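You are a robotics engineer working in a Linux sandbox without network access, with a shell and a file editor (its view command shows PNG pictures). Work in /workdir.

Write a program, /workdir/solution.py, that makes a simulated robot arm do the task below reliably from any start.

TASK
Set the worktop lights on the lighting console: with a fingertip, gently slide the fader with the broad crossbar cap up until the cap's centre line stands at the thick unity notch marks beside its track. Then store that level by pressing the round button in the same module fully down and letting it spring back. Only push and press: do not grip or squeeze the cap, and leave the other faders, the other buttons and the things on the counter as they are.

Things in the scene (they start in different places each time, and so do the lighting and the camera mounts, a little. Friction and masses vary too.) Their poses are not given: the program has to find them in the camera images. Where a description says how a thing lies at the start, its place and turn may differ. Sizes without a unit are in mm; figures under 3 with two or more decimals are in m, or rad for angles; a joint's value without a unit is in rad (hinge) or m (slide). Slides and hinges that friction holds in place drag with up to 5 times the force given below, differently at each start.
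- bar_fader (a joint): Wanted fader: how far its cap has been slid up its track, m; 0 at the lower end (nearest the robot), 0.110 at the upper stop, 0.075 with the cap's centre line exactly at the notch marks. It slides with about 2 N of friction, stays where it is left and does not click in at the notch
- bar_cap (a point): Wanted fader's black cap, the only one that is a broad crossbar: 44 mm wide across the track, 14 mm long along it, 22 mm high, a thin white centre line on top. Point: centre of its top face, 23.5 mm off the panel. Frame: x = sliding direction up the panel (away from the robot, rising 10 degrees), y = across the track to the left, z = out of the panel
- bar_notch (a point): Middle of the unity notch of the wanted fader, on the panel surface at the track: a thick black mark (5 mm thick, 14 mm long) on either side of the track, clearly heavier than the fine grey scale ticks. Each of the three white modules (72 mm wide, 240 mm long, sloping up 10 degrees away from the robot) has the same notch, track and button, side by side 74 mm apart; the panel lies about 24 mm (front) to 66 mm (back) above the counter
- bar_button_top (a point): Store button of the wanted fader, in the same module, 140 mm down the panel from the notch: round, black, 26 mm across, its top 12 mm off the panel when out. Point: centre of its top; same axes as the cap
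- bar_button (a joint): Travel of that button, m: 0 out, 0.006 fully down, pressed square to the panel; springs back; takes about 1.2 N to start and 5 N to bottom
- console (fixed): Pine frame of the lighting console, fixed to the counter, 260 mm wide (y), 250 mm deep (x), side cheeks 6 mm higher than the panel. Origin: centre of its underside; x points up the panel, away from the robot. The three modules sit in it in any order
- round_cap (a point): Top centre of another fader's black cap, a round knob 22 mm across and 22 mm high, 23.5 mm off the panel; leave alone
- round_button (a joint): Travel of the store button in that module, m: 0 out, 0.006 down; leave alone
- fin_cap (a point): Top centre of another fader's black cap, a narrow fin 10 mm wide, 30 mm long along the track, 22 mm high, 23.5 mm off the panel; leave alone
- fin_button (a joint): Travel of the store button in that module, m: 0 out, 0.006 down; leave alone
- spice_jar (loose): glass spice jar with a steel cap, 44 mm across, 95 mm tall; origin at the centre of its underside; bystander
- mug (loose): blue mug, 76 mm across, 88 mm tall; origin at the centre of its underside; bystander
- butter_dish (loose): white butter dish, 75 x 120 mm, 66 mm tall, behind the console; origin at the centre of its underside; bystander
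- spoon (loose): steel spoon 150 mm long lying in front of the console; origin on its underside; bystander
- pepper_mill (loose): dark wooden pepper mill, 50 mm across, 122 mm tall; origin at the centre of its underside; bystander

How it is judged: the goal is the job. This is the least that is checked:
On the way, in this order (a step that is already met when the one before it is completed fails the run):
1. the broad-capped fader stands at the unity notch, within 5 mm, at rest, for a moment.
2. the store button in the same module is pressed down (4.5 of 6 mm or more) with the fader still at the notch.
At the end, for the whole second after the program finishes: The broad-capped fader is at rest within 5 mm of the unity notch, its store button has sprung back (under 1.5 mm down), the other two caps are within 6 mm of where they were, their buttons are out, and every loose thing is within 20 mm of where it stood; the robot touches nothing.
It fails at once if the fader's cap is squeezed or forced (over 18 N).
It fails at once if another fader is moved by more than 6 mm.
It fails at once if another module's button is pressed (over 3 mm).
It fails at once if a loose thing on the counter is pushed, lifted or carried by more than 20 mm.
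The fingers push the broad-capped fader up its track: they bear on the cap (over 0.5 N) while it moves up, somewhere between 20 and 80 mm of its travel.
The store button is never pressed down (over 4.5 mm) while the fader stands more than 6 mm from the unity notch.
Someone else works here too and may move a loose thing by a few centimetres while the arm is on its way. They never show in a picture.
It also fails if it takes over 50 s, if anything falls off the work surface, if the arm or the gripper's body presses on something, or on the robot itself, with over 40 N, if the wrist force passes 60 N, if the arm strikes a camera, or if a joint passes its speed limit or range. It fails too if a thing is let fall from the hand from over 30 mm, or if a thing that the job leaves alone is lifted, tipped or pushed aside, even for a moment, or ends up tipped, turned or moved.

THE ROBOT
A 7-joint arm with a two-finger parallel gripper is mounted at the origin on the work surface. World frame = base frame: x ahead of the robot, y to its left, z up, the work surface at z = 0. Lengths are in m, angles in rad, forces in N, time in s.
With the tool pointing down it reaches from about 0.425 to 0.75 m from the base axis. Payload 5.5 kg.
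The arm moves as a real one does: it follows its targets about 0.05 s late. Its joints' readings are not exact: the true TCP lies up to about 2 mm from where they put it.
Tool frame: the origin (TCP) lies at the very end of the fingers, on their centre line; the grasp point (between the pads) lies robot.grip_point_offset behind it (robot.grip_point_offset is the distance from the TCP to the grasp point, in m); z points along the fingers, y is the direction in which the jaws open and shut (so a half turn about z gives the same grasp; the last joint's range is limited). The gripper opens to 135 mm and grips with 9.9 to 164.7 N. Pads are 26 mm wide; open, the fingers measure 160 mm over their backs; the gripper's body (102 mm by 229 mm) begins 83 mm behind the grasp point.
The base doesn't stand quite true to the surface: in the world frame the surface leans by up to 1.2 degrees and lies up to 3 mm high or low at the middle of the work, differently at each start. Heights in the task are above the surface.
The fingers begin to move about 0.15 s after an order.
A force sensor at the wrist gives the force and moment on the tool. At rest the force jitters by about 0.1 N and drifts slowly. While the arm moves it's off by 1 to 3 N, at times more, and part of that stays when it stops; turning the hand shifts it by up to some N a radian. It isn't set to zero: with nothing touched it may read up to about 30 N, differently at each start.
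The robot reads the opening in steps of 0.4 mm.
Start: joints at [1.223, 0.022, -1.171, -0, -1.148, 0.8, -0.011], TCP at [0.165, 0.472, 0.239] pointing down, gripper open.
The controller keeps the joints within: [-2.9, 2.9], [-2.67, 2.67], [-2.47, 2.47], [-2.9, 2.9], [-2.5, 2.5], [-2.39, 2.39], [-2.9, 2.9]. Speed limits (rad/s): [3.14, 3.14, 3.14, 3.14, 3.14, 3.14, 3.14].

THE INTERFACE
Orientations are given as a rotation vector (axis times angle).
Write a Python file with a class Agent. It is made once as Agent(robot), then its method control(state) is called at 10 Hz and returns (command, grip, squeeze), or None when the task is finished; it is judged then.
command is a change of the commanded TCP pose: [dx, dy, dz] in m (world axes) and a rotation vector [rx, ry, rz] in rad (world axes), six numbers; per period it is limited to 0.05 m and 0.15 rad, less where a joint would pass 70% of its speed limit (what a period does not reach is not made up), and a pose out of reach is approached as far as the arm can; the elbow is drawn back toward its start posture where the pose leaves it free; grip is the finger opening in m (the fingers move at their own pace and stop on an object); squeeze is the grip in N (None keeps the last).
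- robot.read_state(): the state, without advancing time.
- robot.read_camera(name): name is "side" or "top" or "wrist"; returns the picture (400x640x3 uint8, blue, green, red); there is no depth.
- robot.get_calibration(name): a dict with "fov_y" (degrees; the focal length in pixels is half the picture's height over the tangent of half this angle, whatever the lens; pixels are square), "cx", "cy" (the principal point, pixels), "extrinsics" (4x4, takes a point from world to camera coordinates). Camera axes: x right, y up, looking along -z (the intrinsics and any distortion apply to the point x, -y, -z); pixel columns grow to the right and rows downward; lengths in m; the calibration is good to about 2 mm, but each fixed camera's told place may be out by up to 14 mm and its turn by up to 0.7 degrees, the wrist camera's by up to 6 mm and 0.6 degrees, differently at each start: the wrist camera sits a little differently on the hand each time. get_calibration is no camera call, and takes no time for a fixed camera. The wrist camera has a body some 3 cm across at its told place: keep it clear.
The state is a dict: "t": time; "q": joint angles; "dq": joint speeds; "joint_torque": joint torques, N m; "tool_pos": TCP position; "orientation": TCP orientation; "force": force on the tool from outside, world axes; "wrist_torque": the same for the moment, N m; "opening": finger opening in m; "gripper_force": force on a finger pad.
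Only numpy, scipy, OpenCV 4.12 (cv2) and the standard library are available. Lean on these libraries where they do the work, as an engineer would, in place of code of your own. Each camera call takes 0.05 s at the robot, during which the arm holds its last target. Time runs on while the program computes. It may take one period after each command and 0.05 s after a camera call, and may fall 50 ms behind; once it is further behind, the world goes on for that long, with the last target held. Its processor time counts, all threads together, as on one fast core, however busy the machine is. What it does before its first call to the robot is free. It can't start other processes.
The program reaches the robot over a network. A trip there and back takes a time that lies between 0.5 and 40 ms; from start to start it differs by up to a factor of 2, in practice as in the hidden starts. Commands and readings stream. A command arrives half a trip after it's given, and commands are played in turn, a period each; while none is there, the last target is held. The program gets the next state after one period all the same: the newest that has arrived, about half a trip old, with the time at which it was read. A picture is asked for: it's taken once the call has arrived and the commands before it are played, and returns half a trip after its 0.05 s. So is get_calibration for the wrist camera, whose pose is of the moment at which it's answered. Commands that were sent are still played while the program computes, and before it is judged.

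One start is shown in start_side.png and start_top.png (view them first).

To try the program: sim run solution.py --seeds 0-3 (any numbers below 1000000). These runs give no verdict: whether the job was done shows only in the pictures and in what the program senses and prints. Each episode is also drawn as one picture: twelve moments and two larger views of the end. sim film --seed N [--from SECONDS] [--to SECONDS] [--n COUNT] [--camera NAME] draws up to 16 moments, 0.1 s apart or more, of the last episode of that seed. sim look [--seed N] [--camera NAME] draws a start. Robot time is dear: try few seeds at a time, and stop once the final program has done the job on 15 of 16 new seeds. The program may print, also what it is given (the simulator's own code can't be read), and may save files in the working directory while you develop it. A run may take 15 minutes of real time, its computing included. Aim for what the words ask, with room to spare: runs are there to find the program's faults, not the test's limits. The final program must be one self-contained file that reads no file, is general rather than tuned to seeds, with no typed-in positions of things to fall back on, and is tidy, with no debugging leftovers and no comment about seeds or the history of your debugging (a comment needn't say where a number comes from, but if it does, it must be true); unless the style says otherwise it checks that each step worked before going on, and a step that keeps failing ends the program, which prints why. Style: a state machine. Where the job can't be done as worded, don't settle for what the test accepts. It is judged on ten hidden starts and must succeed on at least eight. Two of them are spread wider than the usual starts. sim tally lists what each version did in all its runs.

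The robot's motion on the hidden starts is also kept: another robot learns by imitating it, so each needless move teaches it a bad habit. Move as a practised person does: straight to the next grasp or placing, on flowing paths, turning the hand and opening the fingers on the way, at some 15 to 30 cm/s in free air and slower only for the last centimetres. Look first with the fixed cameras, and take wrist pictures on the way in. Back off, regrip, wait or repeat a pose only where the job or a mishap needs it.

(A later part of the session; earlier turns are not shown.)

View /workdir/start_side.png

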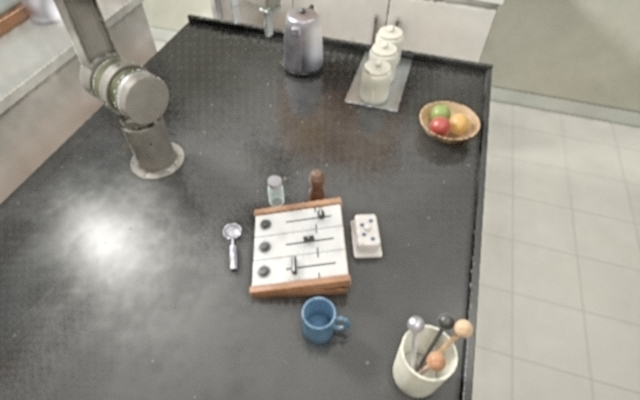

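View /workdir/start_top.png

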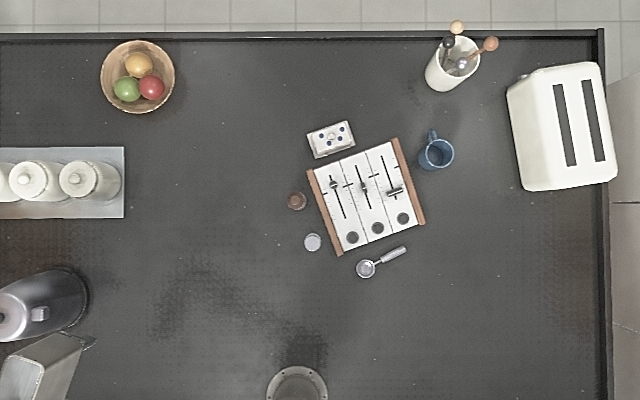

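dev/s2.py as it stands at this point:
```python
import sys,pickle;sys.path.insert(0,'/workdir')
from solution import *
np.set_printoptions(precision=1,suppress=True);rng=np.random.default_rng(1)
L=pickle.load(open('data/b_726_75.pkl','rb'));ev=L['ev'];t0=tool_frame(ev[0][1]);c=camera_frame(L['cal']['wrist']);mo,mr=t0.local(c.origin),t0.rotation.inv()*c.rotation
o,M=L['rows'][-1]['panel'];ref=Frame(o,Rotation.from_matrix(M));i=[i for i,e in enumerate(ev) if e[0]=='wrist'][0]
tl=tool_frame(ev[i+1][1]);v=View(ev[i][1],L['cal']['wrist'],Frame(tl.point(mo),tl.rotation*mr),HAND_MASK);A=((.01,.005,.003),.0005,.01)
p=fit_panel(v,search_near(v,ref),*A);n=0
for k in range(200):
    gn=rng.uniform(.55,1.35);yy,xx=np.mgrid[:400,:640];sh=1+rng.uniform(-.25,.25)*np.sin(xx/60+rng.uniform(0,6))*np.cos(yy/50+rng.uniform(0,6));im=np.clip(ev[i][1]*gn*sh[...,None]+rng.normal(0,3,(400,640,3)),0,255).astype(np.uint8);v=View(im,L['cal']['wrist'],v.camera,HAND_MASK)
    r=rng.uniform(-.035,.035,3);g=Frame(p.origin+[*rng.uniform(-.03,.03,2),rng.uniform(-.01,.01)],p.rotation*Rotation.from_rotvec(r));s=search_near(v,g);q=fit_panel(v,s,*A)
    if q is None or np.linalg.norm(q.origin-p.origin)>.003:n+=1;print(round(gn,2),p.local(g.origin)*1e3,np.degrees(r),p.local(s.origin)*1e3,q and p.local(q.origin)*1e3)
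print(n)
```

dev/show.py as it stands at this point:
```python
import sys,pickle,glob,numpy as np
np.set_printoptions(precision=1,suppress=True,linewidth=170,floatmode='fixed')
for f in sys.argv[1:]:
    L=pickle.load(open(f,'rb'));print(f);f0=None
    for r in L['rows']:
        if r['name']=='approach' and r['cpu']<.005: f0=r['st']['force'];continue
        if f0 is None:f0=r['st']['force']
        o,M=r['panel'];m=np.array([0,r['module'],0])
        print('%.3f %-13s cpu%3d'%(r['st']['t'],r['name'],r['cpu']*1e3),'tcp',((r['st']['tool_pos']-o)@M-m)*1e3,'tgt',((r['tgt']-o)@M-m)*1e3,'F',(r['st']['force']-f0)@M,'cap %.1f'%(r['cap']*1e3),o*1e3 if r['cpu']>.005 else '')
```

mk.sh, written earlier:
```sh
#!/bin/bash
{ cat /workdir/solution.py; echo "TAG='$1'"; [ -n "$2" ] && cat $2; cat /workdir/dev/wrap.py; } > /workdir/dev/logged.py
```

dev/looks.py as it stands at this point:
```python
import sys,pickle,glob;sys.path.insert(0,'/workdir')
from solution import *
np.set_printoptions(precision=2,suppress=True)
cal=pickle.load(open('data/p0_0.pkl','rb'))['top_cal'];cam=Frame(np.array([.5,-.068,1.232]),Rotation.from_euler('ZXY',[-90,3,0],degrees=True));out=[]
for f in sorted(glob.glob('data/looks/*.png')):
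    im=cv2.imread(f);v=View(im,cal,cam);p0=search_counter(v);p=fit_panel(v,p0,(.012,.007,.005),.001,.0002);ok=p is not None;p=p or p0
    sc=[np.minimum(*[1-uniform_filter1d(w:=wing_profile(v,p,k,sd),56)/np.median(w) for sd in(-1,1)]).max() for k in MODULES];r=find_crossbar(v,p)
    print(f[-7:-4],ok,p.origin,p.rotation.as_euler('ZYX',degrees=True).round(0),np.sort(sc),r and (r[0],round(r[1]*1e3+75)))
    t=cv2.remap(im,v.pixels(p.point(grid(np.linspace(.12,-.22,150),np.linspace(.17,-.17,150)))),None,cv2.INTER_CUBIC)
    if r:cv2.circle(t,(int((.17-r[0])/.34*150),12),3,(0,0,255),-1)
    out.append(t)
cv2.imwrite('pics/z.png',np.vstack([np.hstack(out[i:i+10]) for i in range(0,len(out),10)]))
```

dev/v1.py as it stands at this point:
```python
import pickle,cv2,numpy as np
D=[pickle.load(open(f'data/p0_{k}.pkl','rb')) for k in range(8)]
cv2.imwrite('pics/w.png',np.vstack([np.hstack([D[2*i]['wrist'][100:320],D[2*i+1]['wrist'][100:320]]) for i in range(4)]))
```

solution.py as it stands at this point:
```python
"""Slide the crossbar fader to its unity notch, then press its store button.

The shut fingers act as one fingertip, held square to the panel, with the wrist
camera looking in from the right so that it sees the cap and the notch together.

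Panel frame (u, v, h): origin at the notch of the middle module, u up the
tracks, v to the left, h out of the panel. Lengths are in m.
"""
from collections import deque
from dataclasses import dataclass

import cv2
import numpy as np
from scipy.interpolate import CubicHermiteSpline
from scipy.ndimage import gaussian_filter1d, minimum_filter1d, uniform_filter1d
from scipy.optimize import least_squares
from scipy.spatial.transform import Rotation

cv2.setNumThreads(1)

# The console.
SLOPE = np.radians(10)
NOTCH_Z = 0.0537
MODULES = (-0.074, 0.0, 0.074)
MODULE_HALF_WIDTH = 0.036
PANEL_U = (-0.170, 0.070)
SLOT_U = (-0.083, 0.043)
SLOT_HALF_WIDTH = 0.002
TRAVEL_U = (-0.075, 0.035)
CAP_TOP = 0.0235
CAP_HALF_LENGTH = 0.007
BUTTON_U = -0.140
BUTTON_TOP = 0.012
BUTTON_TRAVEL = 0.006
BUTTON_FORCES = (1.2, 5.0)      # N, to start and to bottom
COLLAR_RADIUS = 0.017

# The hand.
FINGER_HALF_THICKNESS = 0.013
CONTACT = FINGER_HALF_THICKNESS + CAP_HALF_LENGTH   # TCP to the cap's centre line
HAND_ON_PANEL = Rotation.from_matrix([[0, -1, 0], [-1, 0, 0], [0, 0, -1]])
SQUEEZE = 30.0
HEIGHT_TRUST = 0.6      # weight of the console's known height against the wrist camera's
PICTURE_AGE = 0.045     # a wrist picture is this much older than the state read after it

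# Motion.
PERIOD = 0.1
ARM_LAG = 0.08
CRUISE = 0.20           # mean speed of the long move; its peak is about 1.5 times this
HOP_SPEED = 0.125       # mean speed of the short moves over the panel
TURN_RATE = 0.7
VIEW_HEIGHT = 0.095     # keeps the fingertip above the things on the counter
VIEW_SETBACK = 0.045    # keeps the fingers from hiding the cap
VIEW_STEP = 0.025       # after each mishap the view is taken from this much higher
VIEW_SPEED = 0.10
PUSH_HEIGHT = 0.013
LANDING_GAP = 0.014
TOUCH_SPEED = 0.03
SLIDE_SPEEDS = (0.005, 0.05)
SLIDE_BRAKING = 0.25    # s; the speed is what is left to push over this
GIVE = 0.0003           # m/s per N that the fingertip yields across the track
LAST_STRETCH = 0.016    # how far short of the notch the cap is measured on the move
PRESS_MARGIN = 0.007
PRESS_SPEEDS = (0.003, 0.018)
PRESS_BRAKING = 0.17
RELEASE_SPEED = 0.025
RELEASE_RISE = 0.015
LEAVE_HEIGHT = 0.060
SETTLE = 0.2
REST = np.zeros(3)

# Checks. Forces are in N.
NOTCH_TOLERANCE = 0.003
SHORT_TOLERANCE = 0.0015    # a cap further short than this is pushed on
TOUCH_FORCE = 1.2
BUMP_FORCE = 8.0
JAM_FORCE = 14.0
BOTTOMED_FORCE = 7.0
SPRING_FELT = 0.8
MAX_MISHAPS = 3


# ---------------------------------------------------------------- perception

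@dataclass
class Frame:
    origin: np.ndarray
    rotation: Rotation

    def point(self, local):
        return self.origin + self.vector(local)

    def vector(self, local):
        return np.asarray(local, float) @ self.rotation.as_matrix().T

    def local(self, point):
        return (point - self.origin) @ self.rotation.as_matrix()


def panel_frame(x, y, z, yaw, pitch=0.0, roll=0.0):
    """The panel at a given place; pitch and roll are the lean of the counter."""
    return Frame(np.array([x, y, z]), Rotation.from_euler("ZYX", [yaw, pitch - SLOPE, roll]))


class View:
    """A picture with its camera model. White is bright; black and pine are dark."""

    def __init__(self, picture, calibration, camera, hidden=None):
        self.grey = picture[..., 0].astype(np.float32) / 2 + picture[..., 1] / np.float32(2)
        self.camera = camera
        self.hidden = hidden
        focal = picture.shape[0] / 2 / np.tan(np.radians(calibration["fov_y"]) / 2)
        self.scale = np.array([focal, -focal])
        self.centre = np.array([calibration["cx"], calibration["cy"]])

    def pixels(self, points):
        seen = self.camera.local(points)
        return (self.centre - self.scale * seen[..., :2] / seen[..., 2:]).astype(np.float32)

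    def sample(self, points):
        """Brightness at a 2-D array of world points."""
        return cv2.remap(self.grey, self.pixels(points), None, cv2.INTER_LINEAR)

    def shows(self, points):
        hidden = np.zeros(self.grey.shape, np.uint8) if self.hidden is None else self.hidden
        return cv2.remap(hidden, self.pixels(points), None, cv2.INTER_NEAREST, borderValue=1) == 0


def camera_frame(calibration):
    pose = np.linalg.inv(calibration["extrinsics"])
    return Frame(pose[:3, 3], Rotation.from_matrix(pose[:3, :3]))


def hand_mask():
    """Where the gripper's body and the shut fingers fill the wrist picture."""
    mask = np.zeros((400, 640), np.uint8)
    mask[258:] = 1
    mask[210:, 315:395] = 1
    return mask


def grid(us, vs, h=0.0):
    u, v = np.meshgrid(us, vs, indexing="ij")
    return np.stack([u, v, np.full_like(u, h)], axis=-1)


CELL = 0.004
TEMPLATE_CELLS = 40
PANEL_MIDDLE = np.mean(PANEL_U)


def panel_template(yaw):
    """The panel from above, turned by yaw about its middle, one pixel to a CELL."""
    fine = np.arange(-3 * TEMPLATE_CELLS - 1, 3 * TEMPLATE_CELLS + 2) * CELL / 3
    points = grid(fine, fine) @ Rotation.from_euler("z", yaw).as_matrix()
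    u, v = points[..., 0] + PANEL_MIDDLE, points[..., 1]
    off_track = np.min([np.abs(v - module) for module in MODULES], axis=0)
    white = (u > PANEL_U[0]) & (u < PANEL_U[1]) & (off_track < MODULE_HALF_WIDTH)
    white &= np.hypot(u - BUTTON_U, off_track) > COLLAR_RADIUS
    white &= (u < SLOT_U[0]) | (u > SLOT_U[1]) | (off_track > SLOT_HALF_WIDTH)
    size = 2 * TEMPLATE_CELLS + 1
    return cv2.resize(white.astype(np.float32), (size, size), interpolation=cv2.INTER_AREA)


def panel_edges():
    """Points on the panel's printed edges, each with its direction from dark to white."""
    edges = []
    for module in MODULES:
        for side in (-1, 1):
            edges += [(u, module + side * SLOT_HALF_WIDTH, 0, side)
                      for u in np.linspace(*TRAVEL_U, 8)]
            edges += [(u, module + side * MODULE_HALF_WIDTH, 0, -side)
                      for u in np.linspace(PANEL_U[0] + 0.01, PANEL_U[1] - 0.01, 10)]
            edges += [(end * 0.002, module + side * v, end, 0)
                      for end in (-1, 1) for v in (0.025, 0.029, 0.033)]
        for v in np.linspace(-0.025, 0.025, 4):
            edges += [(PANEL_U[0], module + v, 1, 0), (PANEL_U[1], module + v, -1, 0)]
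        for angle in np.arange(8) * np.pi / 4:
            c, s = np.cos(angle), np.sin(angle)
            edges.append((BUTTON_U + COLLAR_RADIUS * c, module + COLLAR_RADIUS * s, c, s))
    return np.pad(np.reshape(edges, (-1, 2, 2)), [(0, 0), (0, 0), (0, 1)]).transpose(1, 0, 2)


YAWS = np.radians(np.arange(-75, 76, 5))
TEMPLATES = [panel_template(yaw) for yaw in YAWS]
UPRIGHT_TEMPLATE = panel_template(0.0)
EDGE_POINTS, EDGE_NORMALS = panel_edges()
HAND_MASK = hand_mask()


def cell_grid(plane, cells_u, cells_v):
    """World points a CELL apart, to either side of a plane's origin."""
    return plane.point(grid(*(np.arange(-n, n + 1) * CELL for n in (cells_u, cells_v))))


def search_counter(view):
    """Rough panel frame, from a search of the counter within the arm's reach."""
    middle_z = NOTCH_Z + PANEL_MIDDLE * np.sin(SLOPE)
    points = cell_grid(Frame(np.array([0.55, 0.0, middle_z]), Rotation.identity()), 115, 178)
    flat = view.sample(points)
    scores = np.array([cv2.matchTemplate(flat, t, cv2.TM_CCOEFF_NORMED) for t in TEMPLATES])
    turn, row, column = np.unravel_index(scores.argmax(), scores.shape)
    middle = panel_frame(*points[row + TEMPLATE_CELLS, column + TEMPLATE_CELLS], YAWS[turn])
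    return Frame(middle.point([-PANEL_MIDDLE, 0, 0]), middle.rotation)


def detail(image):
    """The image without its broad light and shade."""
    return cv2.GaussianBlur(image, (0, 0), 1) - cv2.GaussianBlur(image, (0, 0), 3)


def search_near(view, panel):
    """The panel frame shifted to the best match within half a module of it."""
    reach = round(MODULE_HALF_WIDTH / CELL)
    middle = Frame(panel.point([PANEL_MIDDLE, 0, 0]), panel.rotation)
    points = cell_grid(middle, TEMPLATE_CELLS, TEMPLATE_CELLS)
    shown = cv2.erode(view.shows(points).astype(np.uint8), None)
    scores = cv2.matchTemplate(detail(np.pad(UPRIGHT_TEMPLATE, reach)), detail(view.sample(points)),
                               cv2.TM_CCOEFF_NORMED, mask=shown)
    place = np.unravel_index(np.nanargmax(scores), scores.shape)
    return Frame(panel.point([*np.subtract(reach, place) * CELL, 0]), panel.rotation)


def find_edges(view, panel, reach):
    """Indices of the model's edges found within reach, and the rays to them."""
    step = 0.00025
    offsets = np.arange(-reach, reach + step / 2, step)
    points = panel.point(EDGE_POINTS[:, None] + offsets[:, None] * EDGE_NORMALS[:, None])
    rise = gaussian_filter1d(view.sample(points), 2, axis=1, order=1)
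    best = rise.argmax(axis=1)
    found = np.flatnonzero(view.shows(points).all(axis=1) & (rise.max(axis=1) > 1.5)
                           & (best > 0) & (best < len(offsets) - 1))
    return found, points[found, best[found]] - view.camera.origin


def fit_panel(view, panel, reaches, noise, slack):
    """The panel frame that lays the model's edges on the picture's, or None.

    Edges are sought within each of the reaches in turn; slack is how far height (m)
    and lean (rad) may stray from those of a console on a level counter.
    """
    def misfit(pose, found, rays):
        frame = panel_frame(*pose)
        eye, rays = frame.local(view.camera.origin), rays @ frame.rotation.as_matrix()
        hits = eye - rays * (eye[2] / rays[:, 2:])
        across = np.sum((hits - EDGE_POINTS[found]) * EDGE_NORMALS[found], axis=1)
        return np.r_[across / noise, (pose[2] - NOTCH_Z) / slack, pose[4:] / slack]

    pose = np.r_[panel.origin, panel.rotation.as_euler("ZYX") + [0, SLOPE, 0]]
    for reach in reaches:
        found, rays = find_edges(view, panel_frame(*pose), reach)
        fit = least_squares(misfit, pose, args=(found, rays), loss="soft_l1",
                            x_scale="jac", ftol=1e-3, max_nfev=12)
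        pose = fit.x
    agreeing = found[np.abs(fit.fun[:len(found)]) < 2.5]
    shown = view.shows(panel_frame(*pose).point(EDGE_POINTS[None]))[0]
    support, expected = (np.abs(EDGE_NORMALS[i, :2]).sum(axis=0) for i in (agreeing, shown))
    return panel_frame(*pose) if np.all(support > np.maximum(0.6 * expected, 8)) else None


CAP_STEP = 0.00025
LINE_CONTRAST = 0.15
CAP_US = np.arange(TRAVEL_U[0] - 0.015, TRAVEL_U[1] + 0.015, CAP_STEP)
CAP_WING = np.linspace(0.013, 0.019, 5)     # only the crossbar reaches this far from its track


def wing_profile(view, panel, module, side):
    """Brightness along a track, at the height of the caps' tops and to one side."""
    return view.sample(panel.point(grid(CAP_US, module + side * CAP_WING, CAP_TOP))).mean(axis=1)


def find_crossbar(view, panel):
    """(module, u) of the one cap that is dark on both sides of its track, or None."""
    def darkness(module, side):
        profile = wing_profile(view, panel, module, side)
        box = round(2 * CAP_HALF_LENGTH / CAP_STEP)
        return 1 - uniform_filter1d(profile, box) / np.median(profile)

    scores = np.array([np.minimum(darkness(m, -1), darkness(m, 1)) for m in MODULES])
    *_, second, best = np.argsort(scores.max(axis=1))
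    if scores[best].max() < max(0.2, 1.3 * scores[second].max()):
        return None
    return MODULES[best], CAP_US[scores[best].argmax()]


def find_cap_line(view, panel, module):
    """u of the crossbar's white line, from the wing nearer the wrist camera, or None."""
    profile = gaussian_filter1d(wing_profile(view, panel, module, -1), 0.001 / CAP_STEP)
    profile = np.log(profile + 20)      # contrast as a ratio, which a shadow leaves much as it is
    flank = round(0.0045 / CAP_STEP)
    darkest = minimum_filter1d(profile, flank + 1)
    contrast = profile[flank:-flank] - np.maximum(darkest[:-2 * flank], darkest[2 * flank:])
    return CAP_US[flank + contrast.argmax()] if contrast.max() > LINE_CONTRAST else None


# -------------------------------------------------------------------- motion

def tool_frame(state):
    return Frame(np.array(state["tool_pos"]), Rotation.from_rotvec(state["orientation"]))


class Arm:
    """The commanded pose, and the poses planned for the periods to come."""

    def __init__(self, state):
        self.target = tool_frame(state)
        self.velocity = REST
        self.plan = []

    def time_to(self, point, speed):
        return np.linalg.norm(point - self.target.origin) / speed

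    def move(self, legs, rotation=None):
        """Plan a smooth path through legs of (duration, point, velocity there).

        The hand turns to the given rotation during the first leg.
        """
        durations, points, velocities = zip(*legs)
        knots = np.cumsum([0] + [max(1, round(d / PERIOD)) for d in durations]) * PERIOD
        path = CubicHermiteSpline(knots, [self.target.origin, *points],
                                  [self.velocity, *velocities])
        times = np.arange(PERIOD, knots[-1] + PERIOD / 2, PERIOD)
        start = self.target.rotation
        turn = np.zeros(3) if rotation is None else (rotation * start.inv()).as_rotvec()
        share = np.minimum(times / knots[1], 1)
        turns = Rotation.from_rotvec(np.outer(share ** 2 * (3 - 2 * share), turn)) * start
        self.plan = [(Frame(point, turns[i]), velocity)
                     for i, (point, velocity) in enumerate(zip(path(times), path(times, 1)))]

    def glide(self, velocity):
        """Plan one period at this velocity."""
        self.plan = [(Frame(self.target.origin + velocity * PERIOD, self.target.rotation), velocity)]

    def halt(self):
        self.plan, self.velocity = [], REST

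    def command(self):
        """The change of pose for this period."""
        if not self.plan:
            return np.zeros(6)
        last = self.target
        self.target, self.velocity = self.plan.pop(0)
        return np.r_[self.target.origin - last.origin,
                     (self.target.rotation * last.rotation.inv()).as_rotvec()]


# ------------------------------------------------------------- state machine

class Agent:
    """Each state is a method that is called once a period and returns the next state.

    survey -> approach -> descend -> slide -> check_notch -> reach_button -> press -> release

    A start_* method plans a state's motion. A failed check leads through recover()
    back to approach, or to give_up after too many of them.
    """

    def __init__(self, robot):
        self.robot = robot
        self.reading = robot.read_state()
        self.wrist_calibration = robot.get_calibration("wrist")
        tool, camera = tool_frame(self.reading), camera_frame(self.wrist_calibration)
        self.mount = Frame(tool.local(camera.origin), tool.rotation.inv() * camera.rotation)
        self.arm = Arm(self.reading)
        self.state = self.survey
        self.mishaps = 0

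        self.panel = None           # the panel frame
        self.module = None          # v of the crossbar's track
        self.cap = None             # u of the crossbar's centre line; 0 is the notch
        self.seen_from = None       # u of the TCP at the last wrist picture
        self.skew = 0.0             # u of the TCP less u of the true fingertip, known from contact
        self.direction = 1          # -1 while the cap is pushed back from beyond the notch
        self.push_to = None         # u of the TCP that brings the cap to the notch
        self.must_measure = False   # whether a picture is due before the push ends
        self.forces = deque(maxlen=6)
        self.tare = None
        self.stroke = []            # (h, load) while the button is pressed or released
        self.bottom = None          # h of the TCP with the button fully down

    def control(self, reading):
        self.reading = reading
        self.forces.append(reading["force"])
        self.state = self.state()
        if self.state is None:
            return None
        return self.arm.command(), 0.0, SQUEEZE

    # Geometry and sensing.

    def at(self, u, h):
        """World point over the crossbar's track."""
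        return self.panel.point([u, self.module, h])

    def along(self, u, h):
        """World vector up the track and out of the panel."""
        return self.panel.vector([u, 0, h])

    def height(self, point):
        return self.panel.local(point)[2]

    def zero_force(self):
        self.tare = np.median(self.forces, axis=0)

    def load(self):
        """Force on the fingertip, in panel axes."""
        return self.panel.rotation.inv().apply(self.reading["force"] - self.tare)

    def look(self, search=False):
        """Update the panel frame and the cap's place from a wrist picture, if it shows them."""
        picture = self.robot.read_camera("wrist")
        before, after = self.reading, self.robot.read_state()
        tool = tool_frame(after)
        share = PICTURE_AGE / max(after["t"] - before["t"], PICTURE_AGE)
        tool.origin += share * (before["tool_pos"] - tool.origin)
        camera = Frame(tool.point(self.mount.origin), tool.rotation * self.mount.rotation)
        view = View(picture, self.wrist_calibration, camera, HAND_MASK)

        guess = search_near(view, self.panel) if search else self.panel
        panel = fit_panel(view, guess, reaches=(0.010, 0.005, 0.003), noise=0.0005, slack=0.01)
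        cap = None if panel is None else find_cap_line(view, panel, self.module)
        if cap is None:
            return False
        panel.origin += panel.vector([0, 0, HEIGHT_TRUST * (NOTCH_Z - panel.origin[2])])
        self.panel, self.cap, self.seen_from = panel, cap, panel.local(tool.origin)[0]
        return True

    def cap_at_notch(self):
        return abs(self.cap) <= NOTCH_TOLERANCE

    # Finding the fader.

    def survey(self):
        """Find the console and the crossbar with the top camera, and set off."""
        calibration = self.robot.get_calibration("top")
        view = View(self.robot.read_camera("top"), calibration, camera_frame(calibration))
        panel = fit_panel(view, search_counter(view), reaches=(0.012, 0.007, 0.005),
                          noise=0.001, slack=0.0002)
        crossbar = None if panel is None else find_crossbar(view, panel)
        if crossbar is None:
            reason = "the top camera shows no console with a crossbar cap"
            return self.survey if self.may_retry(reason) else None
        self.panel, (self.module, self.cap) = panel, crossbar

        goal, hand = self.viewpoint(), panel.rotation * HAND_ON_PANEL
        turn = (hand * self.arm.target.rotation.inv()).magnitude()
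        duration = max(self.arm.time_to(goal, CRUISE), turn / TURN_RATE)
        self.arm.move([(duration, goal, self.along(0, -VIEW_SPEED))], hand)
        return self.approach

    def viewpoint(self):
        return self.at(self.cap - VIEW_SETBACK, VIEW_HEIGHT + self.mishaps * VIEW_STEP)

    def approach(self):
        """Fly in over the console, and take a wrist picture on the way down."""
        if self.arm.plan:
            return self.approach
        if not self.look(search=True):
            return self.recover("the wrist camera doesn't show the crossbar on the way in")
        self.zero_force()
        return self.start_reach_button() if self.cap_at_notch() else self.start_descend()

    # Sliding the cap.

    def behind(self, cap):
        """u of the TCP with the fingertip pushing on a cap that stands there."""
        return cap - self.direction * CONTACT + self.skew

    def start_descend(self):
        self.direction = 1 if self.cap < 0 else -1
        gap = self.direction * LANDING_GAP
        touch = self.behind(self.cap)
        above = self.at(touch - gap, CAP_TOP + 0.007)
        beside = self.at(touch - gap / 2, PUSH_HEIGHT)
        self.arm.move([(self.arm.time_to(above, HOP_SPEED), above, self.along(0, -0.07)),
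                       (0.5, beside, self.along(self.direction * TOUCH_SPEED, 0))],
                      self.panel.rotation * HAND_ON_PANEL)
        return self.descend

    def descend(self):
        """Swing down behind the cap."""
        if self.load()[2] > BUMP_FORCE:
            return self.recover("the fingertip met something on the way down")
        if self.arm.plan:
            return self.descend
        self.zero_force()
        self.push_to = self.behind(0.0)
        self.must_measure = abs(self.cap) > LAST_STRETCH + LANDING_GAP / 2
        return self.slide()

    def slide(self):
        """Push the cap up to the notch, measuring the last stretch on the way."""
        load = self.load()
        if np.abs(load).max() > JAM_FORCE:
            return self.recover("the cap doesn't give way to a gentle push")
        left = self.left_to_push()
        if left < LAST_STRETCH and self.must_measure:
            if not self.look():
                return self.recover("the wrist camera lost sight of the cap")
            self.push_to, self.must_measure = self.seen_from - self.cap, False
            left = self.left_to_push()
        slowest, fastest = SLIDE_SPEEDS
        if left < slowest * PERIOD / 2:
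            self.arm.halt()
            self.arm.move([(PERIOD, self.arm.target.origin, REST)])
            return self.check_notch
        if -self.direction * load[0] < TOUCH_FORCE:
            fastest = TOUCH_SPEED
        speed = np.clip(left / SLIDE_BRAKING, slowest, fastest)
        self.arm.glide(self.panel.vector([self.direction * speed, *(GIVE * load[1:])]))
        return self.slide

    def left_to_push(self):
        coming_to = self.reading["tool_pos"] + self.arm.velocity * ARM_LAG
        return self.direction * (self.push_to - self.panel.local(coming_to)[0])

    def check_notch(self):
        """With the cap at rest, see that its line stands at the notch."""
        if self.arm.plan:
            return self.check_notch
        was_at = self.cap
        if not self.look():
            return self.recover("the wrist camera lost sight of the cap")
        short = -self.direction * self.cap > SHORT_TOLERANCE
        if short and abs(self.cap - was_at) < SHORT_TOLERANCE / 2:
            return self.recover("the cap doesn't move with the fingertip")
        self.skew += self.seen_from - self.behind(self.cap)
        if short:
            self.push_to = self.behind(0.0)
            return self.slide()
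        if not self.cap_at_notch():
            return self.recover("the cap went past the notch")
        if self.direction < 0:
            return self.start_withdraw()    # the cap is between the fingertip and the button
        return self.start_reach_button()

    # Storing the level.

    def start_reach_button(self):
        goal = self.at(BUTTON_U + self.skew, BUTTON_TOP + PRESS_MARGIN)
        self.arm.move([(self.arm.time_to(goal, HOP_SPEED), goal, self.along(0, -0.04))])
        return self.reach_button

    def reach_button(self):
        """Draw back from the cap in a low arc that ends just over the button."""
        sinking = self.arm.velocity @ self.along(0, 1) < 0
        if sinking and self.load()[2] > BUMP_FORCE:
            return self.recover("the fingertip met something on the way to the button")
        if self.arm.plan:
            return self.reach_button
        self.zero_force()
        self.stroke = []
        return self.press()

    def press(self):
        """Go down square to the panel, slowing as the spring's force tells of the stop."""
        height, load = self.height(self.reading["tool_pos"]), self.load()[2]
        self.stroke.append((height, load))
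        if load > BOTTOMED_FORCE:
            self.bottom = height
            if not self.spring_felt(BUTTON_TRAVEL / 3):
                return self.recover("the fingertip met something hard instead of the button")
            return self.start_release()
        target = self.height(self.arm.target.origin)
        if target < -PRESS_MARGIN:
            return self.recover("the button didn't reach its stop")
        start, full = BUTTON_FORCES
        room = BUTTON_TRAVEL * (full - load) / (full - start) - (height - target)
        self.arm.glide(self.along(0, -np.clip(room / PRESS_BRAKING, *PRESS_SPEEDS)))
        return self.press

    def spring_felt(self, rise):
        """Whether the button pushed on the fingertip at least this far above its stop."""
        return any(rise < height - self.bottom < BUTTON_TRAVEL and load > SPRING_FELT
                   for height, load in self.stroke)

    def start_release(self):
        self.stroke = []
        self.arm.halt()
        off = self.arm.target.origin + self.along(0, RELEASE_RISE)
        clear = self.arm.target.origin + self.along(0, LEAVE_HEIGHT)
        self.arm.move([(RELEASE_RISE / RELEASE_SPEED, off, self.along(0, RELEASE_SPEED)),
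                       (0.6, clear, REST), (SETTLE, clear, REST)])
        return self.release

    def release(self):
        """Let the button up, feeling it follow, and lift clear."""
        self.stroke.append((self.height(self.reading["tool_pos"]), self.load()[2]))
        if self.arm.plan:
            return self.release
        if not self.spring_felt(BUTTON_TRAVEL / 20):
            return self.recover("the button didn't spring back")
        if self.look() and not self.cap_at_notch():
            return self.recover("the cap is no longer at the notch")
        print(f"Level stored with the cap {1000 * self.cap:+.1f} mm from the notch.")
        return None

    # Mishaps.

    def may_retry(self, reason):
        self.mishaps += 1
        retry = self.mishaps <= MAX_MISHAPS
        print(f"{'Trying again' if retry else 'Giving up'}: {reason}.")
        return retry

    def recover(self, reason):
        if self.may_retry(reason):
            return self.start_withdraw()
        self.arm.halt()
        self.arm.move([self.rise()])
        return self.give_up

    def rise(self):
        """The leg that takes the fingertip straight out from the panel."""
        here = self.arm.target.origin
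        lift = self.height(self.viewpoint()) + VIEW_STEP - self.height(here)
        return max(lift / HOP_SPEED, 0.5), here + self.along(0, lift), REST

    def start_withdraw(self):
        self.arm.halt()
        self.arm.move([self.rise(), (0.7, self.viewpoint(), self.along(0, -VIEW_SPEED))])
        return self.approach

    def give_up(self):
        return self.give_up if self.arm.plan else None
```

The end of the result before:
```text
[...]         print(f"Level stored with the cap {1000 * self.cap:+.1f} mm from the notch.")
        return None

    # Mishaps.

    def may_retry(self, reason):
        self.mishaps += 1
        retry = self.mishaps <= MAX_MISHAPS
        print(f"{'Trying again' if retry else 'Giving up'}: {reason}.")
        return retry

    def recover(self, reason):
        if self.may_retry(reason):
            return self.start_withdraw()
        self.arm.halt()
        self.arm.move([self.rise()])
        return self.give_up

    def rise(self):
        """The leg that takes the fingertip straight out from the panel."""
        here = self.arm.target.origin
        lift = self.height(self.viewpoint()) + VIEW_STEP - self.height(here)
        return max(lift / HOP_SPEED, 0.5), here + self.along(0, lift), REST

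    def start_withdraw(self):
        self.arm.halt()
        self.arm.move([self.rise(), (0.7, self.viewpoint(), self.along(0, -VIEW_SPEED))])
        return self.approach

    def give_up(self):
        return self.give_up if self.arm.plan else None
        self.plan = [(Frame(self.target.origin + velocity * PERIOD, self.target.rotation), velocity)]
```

```bash
cd /workdir; python3 - <<'E'
s=open('solution.py').read()
def rep(a,b):
    global s
    assert s.count(a)==1,a
    s=s.replace(a,b)
rep('''        self.plan = [(Frame(self.target.origin + velocity * PERIOD, self.target.rotation), velocity)]
''','''        point = self.target.origin + velocity * PERIOD
        self.plan = [(Frame(point, self.target.rotation), velocity)]
''')
rep('''        left = self.left_to_push()
        if left < LAST''','''        if np.linalg.norm(self.arm.target.origin - self.reading["tool_pos"]) > MAX_TRAIL:
            return self.recover("the arm can't follow the track")
        left = self.left_to_push()
        if left < LAST''')
rep("TOUCH_FORCE = 1.2\n","MAX_TRAIL = 0.025           # how far the TCP may trail its target while it pushes\nTOUCH_FORCE = 1.2\n")
rep("SQUEEZE = 30.0\n","SQUEEZE = 30.0          # N; the fingers are shut on each other only\n")
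rep("TEMPLATE_CELLS = 40\n","TEMPLATE_CELLS = 40\nSEARCH_X, SEARCH_Y = (0.09, 1.01), (-0.71, 0.71)    # the part of the counter that is searched\n")
rep('''    middle_z = NOTCH_Z + PANEL_MIDDLE * np.sin(SLOPE)
    points = cell_grid(Frame(np.array([0.55, 0.0, middle_z]), Rotation.identity()), 115, 178)
''','''    middle_z = NOTCH_Z + PANEL_MIDDLE * np.sin(SLOPE)
    points = grid(np.arange(*SEARCH_X, CELL), np.arange(*SEARCH_Y, CELL), middle_z)
''')
a=s.index('def cell_grid');b=s.index('def search_counter')
s=s[:a]+s[b:]
rep('''    middle = Frame(panel.point([PANEL_MIDDLE, 0, 0]), panel.rotation)
    points = cell_grid(middle, TEMPLATE_CELLS, TEMPLATE_CELLS)
''','''    span = np.arange(-TEMPLATE_CELLS, TEMPLATE_CELLS + 1) * CELL
    points = panel.point(grid(PANEL_MIDDLE + span, span))
''')
open('solution.py','w').write(s)
E
python3 dev/s2.py; python3 dev/looks.py | grep -c 'True.*(.*)'; awk 'length>100' solution.py
cat > dev/inject.py <<'E'

_B=Agent
class Agent(_B):
    _over=False
    def slide(s):
        r=super().slide()
        if not s.must_measure and not s._over: s._over=True; s.push_to+=0.0035
        return r
    def spring_felt(s,rise): 
        s.mishaps=3
        return False
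E
dev/mk.sh inj2 dev/inject.py; sim run dev/logged.py --seeds 140; python3 dev/show.py data/inj2_* | awk '{ if ($2!=p || $0 ~ /\] *$/) print; p=$2 }';python3 dev/show.py data/inj2_* | tail -1
```

```text
0
60
seed 140: ran (18.02 s)
  peaks (forces smoothed over 0.04 s; joint_speed as a share of its limit): {'wrist_N': 13.52, 'joint_speed': 0.3}
  printed:
    Trying again: the cap went past the notch.
    Giving up: the fingertip met something hard instead of the button.
    log inj2_652_6
seed 140 drawn, picture: /workdir/pics/film_25_140.png
1 run
0.025 survey        cpu 67 tcp [-387.7  447.8  255.5] tgt [-386.6  446.0  255.2] F [0.0 0.0 0.0] cap -67.0 [652.5   6.4  53.7]
2.817 approach      cpu 16 tcp [-122.7    3.9  107.2] tgt [-119.4    4.1   83.2] F [ 0.5  0.5 -0.6] cap -69.0 [661.4   2.4  53.9]
3.008 descend       cpu  0 tcp [-121.6    3.9   94.7] tgt [-114.8    3.0   68.6] F [-1.9  0.7  2.4] cap -69.0 
4.008 slide         cpu  0 tcp [-98.5  -0.3  10.1] tgt [-90.0   0.0  13.0] F [-1.0  1.2 -1.4] cap -69.0 
5.308 slide         cpu 13 tcp [-35.8   0.2  14.0] tgt [-28.5  -0.1  13.3] F [-4.7 -0.5  1.6] cap -11.0 [661.7   1.9  53.6]
6.300 check_notch   cpu 13 tcp [-18.7   0.0  14.4] tgt [-18.8  -0.2  17.7] F [-3.8  1.1 -1.9] cap 4.0 [661.5   1.8  53.6]
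8.092 approach      cpu 17 tcp [-40.5   1.9 127.7] tgt [-38.7   1.1 109.1] F [ 0.5 -1.2 -0.2] cap 4.3 [661.4   1.5  53.5]
8.292 descend       cpu  0 tcp [-42.9   1.9 119.3] tgt [-31.6   1.0  98.4] F [-0.6 -0.6  1.0] cap 4.3 
9.692 slide         cpu  0 tcp [28.2  0.2  9.5] tgt [22.6  0.0 13.0] F [ 0.5 -0.6 -1.2] cap 4.3 
10.392 check_notch   cpu 12 tcp [16.7  0.3 13.0] tgt [16.1  0.0 15.6] F [ 4.0 -0.8 -3.2] cap -0.2 [661.6   1.4  54.0]
12.292 approach      cpu 19 tcp [-44.1   0.5 130.9] tgt [-48.4   0.2 109.5] F [-0.5  0.0  0.3] cap -1.0 [661.8   1.6  53.7]
12.483 reach_button  cpu  0 tcp [-47.8   0.7 119.8] tgt [-54.6   0.1  98.8] F [0.9 0.2 1.7] cap -1.0 
13.583 press         cpu  0 tcp [-143.8    1.3   19.3] tgt [-143.1   -0.0   15.6] F [-0.4 -0.1 -2.0] cap -1.0 
15.083 give_up       cpu  0 tcp [-142.3    0.5    4.4] tgt [-143.1   -0.0   11.7] F [-1.3 -0.6 12.6] cap -1.0 
16.683 give_up       cpu  0 tcp [-142.6   -0.5  219.2] tgt [-143.1   -0.0  220.0] F [ 0.4 -0.9  0.2] cap -1.0
```

```bash
cd /workdir; sim run solution.py --seeds 2000-2007
```

```text
seed 2000: ran (10.97 s)
  peaks (forces smoothed over 0.04 s; joint_speed as a share of its limit): {'wrist_N': 10.82, 'joint_speed': 0.27}
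  printed:
    Level stored with the cap +0.0 mm from the notch.
seed 2001: ran (11.7 s)
  peaks (forces smoothed over 0.04 s; joint_speed as a share of its limit): {'wrist_N': 12.89, 'joint_speed': 0.32}
  printed:
    Level stored with the cap +0.5 mm from the notch.
seed 2002: ran (10.61 s)
  peaks (forces smoothed over 0.04 s; joint_speed as a share of its limit): {'wrist_N': 15.21, 'joint_speed': 0.15}
  printed:
    Level stored with the cap +0.3 mm from the notch.
seed 2003: ran (11.23 s)
  peaks (forces smoothed over 0.04 s; joint_speed as a share of its limit): {'wrist_N': 10.68, 'joint_speed': 0.31}
  printed:
    Level stored with the cap +0.5 mm from the notch.
seed 2004: ran (11.37 s)
  peaks (forces smoothed over 0.04 s; joint_speed as a share of its limit): {'wrist_N': 15.98, 'joint_speed': 0.28}
  printed:
    Level stored with the cap -0.2 mm from the notch.
seed 2005: ran (11.93 s)
  peaks (forces smoothed over 0.04 s; joint_speed as a share of its limit): {'wrist_N': 11.29, 'joint_speed': 0.36}
  printed:
    Level stored with the cap +0.5 mm from the notch.
seed 2006: ran (10.51 s)
  peaks (forces smoothed over 0.04 s; joint_speed as a share of its limit): {'wrist_N': 12.98, 'joint_speed': 0.32}
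  printed:
    Level stored with the cap +0.0 mm from the notch.
seed 2007: ran (11.61 s)
  peaks (forces smoothed over 0.04 s; joint_speed as a share of its limit): {'wrist_N': 12.81, 'joint_speed': 0.2}
  printed:
    Level stored with the cap +0.0 mm from the notch.
seed 2000 drawn, picture: /workdir/pics/film_33_2000.png
seed 2001 drawn, picture: /workdir/pics/film_33_2001.png
seed 2002 drawn, picture: /workdir/pics/film_33_2002.png
seed 2003 drawn, picture: /workdir/pics/film_33_2003.png
seed 2004 drawn, picture: /workdir/pics/film_33_2004.png
seed 2005 drawn, picture: /workdir/pics/film_33_2005.png
seed 2006 drawn, picture: /workdir/pics/film_33_2006.png
seed 2007 drawn, picture: /workdir/pics/film_33_2007.png
8 run
```

```bash
cd /workdir; sim run solution.py --seeds 2008-2015 | grep -v drawn; mkdir -p data/fin; for s in $(seq 2000 2015); do f=$(sim look --seed $s --camera top | sed 's/picture: //'); mv $f data/fin/$s.png; done
python3 - <<'E'
import cv2,glob,numpy as np,sys,pickle
sys.path.insert(0,'.')
from solution import *
cal=pickle.load(open('data/p0_0.pkl','rb'))['top_cal'];cam=Frame(np.array([.5,-.068,1.232]),Rotation.from_euler('ZXY',[-90,3,0],degrees=True))
W=[];T=[]
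for s in range(2000,2016):
    im=cv2.imread(glob.glob(f'pics/film_*_{s}.png')[0]);H=im.shape[0]
    w=im[H-450:,:600];t=im[H-450:,600:]
    W.append(cv2.resize(w[0:340,0:480],(400,283),interpolation=cv2.INTER_AREA))
    a=cv2.imread(f'data/fin/{s}.png');v=View(a,cal,cam);p=search_counter(v);c=v.pixels(p.point([-.05,0,0])).astype(int)
    b=cv2.resize(t,(533,400),interpolation=cv2.INTER_AREA);b=np.pad(b,[(0,0),(53,54),(0,0)])
    cr=lambda x:cv2.getRectSubPix(x,(200,200),(float(c[0]),float(c[1])))
    T.append(np.hstack([cr(a),cr(b)]))
g=lambda L:np.vstack([np.hstack(L[i:i+4]) for i in range(0,16,4)])
cv2.imwrite('pics/w.png',g(W));cv2.imwrite('pics/z.png',g(T))
E
```

View /workdir/pics/w.png

View /workdir/pics/z.png

```text
seed 2008: ran (11.45 s)
  peaks (forces smoothed over 0.04 s; joint_speed as a share of its limit): {'wrist_N': 12.19, 'joint_speed': 0.24}
  printed:
    Level stored with the cap +0.3 mm from the notch.
seed 2009: ran (10.95 s)
  peaks (forces smoothed over 0.04 s; joint_speed as a share of its limit): {'wrist_N': 12.65, 'joint_speed': 0.22}
  printed:
    Level stored with the cap +0.5 mm from the notch.
seed 2010: ran (11.6 s)
  peaks (forces smoothed over 0.04 s; joint_speed as a share of its limit): {'wrist_N': 10.96, 'joint_speed': 0.27}
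  printed:
    Level stored with the cap +0.5 mm from the notch.
seed 2011: ran (12.4 s)
  peaks (forces smoothed over 0.04 s; joint_speed as a share of its limit): {'wrist_N': 10.61, 'joint_speed': 0.31}
  printed:
    Level stored with the cap +0.5 mm from the notch.
seed 2012: ran (11.92 s)
  peaks (forces smoothed over 0.04 s; joint_speed as a share of its limit): {'wrist_N': 9.97, 'joint_speed': 0.32}
  printed:
    Level stored with the cap +0.8 mm from the notch.
seed 2013: ran (12.33 s)
  peaks (forces smoothed over 0.04 s; joint_speed as a share of its limit): {'wrist_N': 10.64, 'joint_speed': 0.31}
  printed:
    Level stored with the cap +0.0 mm from the notch.
seed 2014: ran (11.82 s)
  peaks (forces smoothed over 0.04 s; joint_speed as a share of its limit): {'wrist_N': 13.2, 'joint_speed': 0.32}
  printed:
    Level stored with the cap +0.0 mm from the notch.
seed 2015: ran (11.95 s)
  peaks (forces smoothed over 0.04 s; joint_speed as a share of its limit): {'wrist_N': 11.83, 'joint_speed': 0.35}
  printed:
    Level stored with the cap +0.3 mm from the notch.
8 run
```

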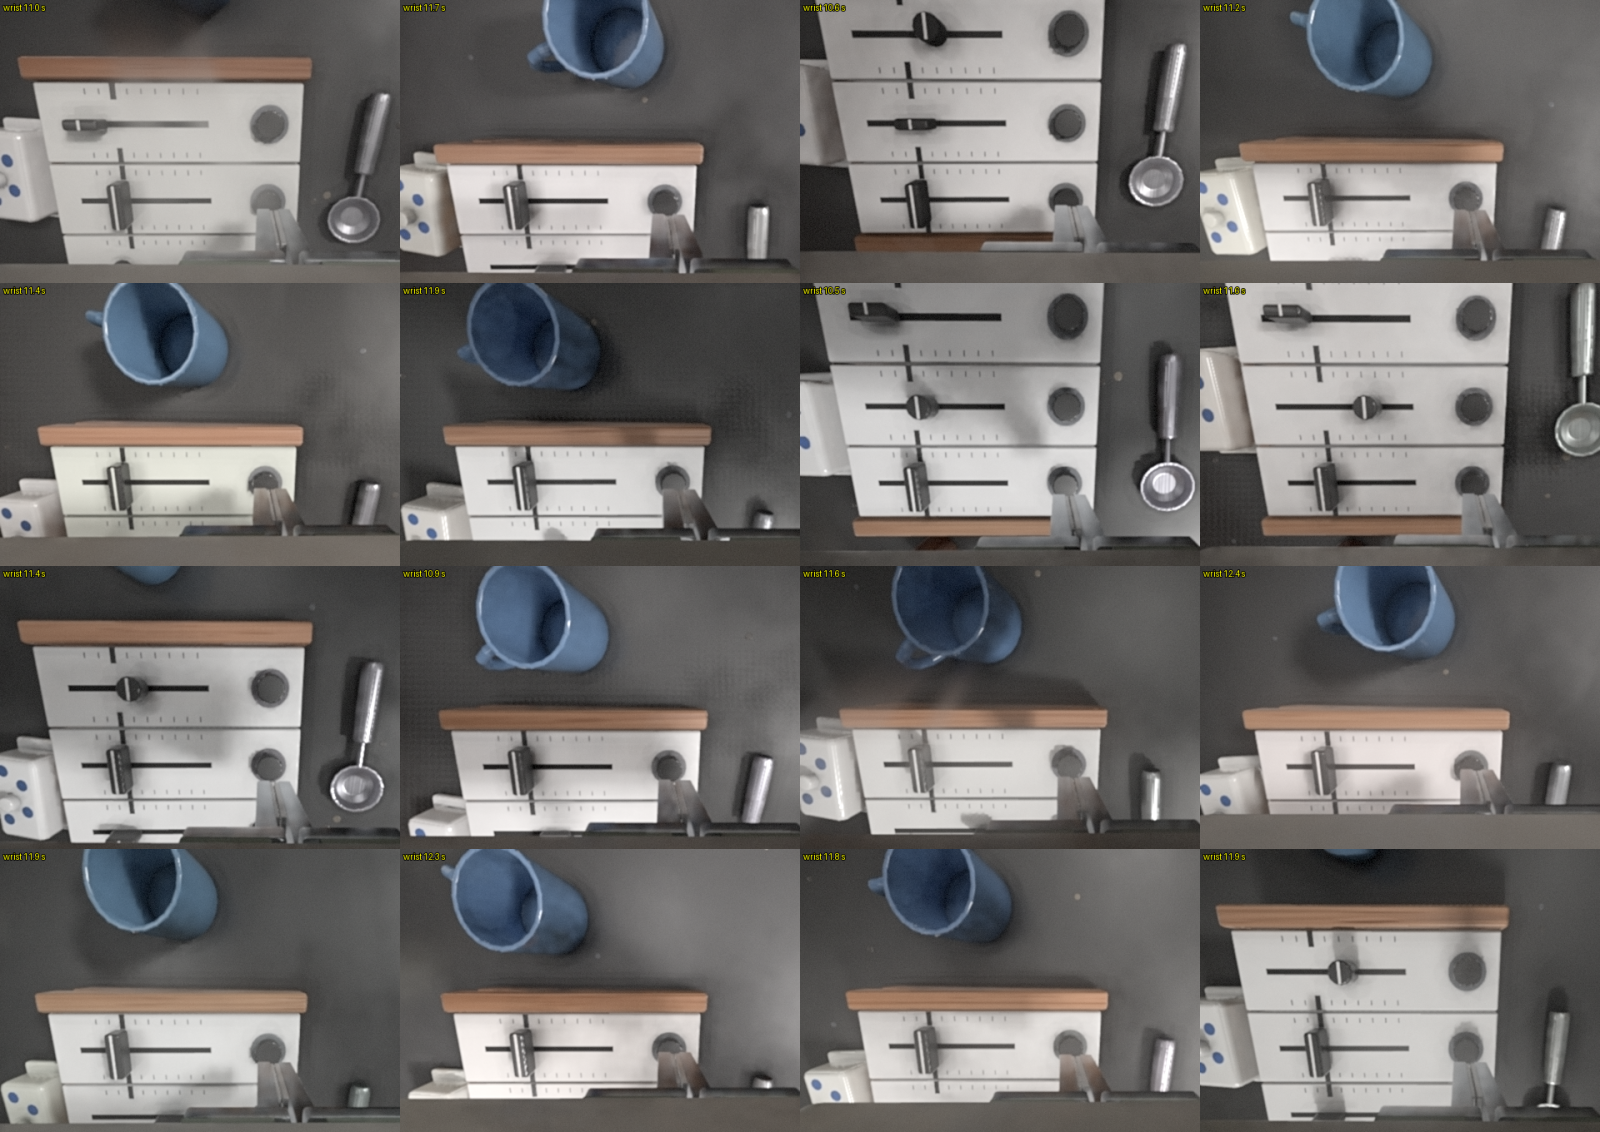

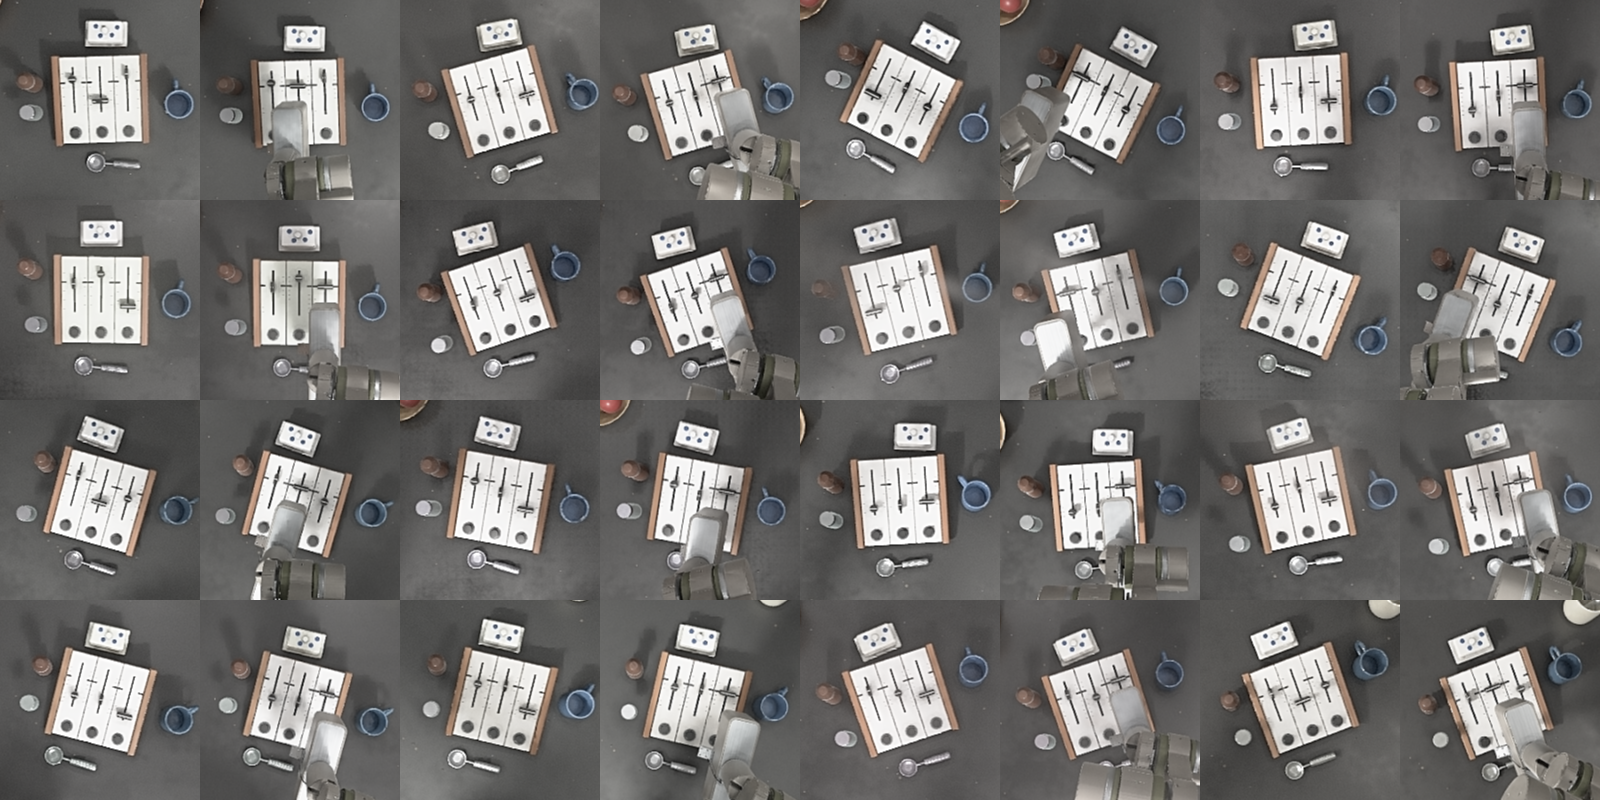

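```bash
cd /workdir; sim tally | tail -25; rm -rf __pycache__; grep -n -i -E "seed|debug|pickle|open\(" solution.py; wc -l solution.py
```

```text
version 1, dev/probe0.py: 8 runs, on seeds 0-7; peak wrist force 0 N, highest fall 0 mm, largest shift of a thing to be left alone 0 mm
version 2, dev/probe1.py: 2 runs, on seeds 2-3; peak wrist force 2 N, highest fall 0 mm, largest shift of a thing to be left alone 0 mm
version 3, dev/logged.py: 2 runs, on seeds 0-1; peak wrist force 21 N, highest fall 0 mm, largest shift of a thing to be left alone 0 mm
version 4, dev/logged.py: 4 runs, on seeds 4-7; peak wrist force 14 N, highest fall 0 mm, largest shift of a thing to be left alone 0 mm
version 5, dev/logged.py: 4 runs, on seeds 4-5,8-9; peak wrist force 15 N, highest fall 0 mm, largest shift of a thing to be left alone 0 mm
version 6, dev/logged.py: 3 runs, on seeds 137,148,156; peak wrist force 14 N, highest fall 0 mm, largest shift of a thing to be left alone 0 mm
version 7, dev/logged.py: 1 runs, on seeds 100; peak wrist force 13 N, highest fall 0 mm, largest shift of a thing to be left alone 0 mm
version 8, dev/logged.py: 1 runs, on seeds 140; peak wrist force 14 N, highest fall 0 mm, largest shift of a thing to be left alone 0 mm
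version 9, solution.py as it stands: 16 runs, on seeds 2000-2015; peak wrist force 16 N, highest fall 0 mm, largest shift of a thing to be left alone 0 mm
625 solution.py
```

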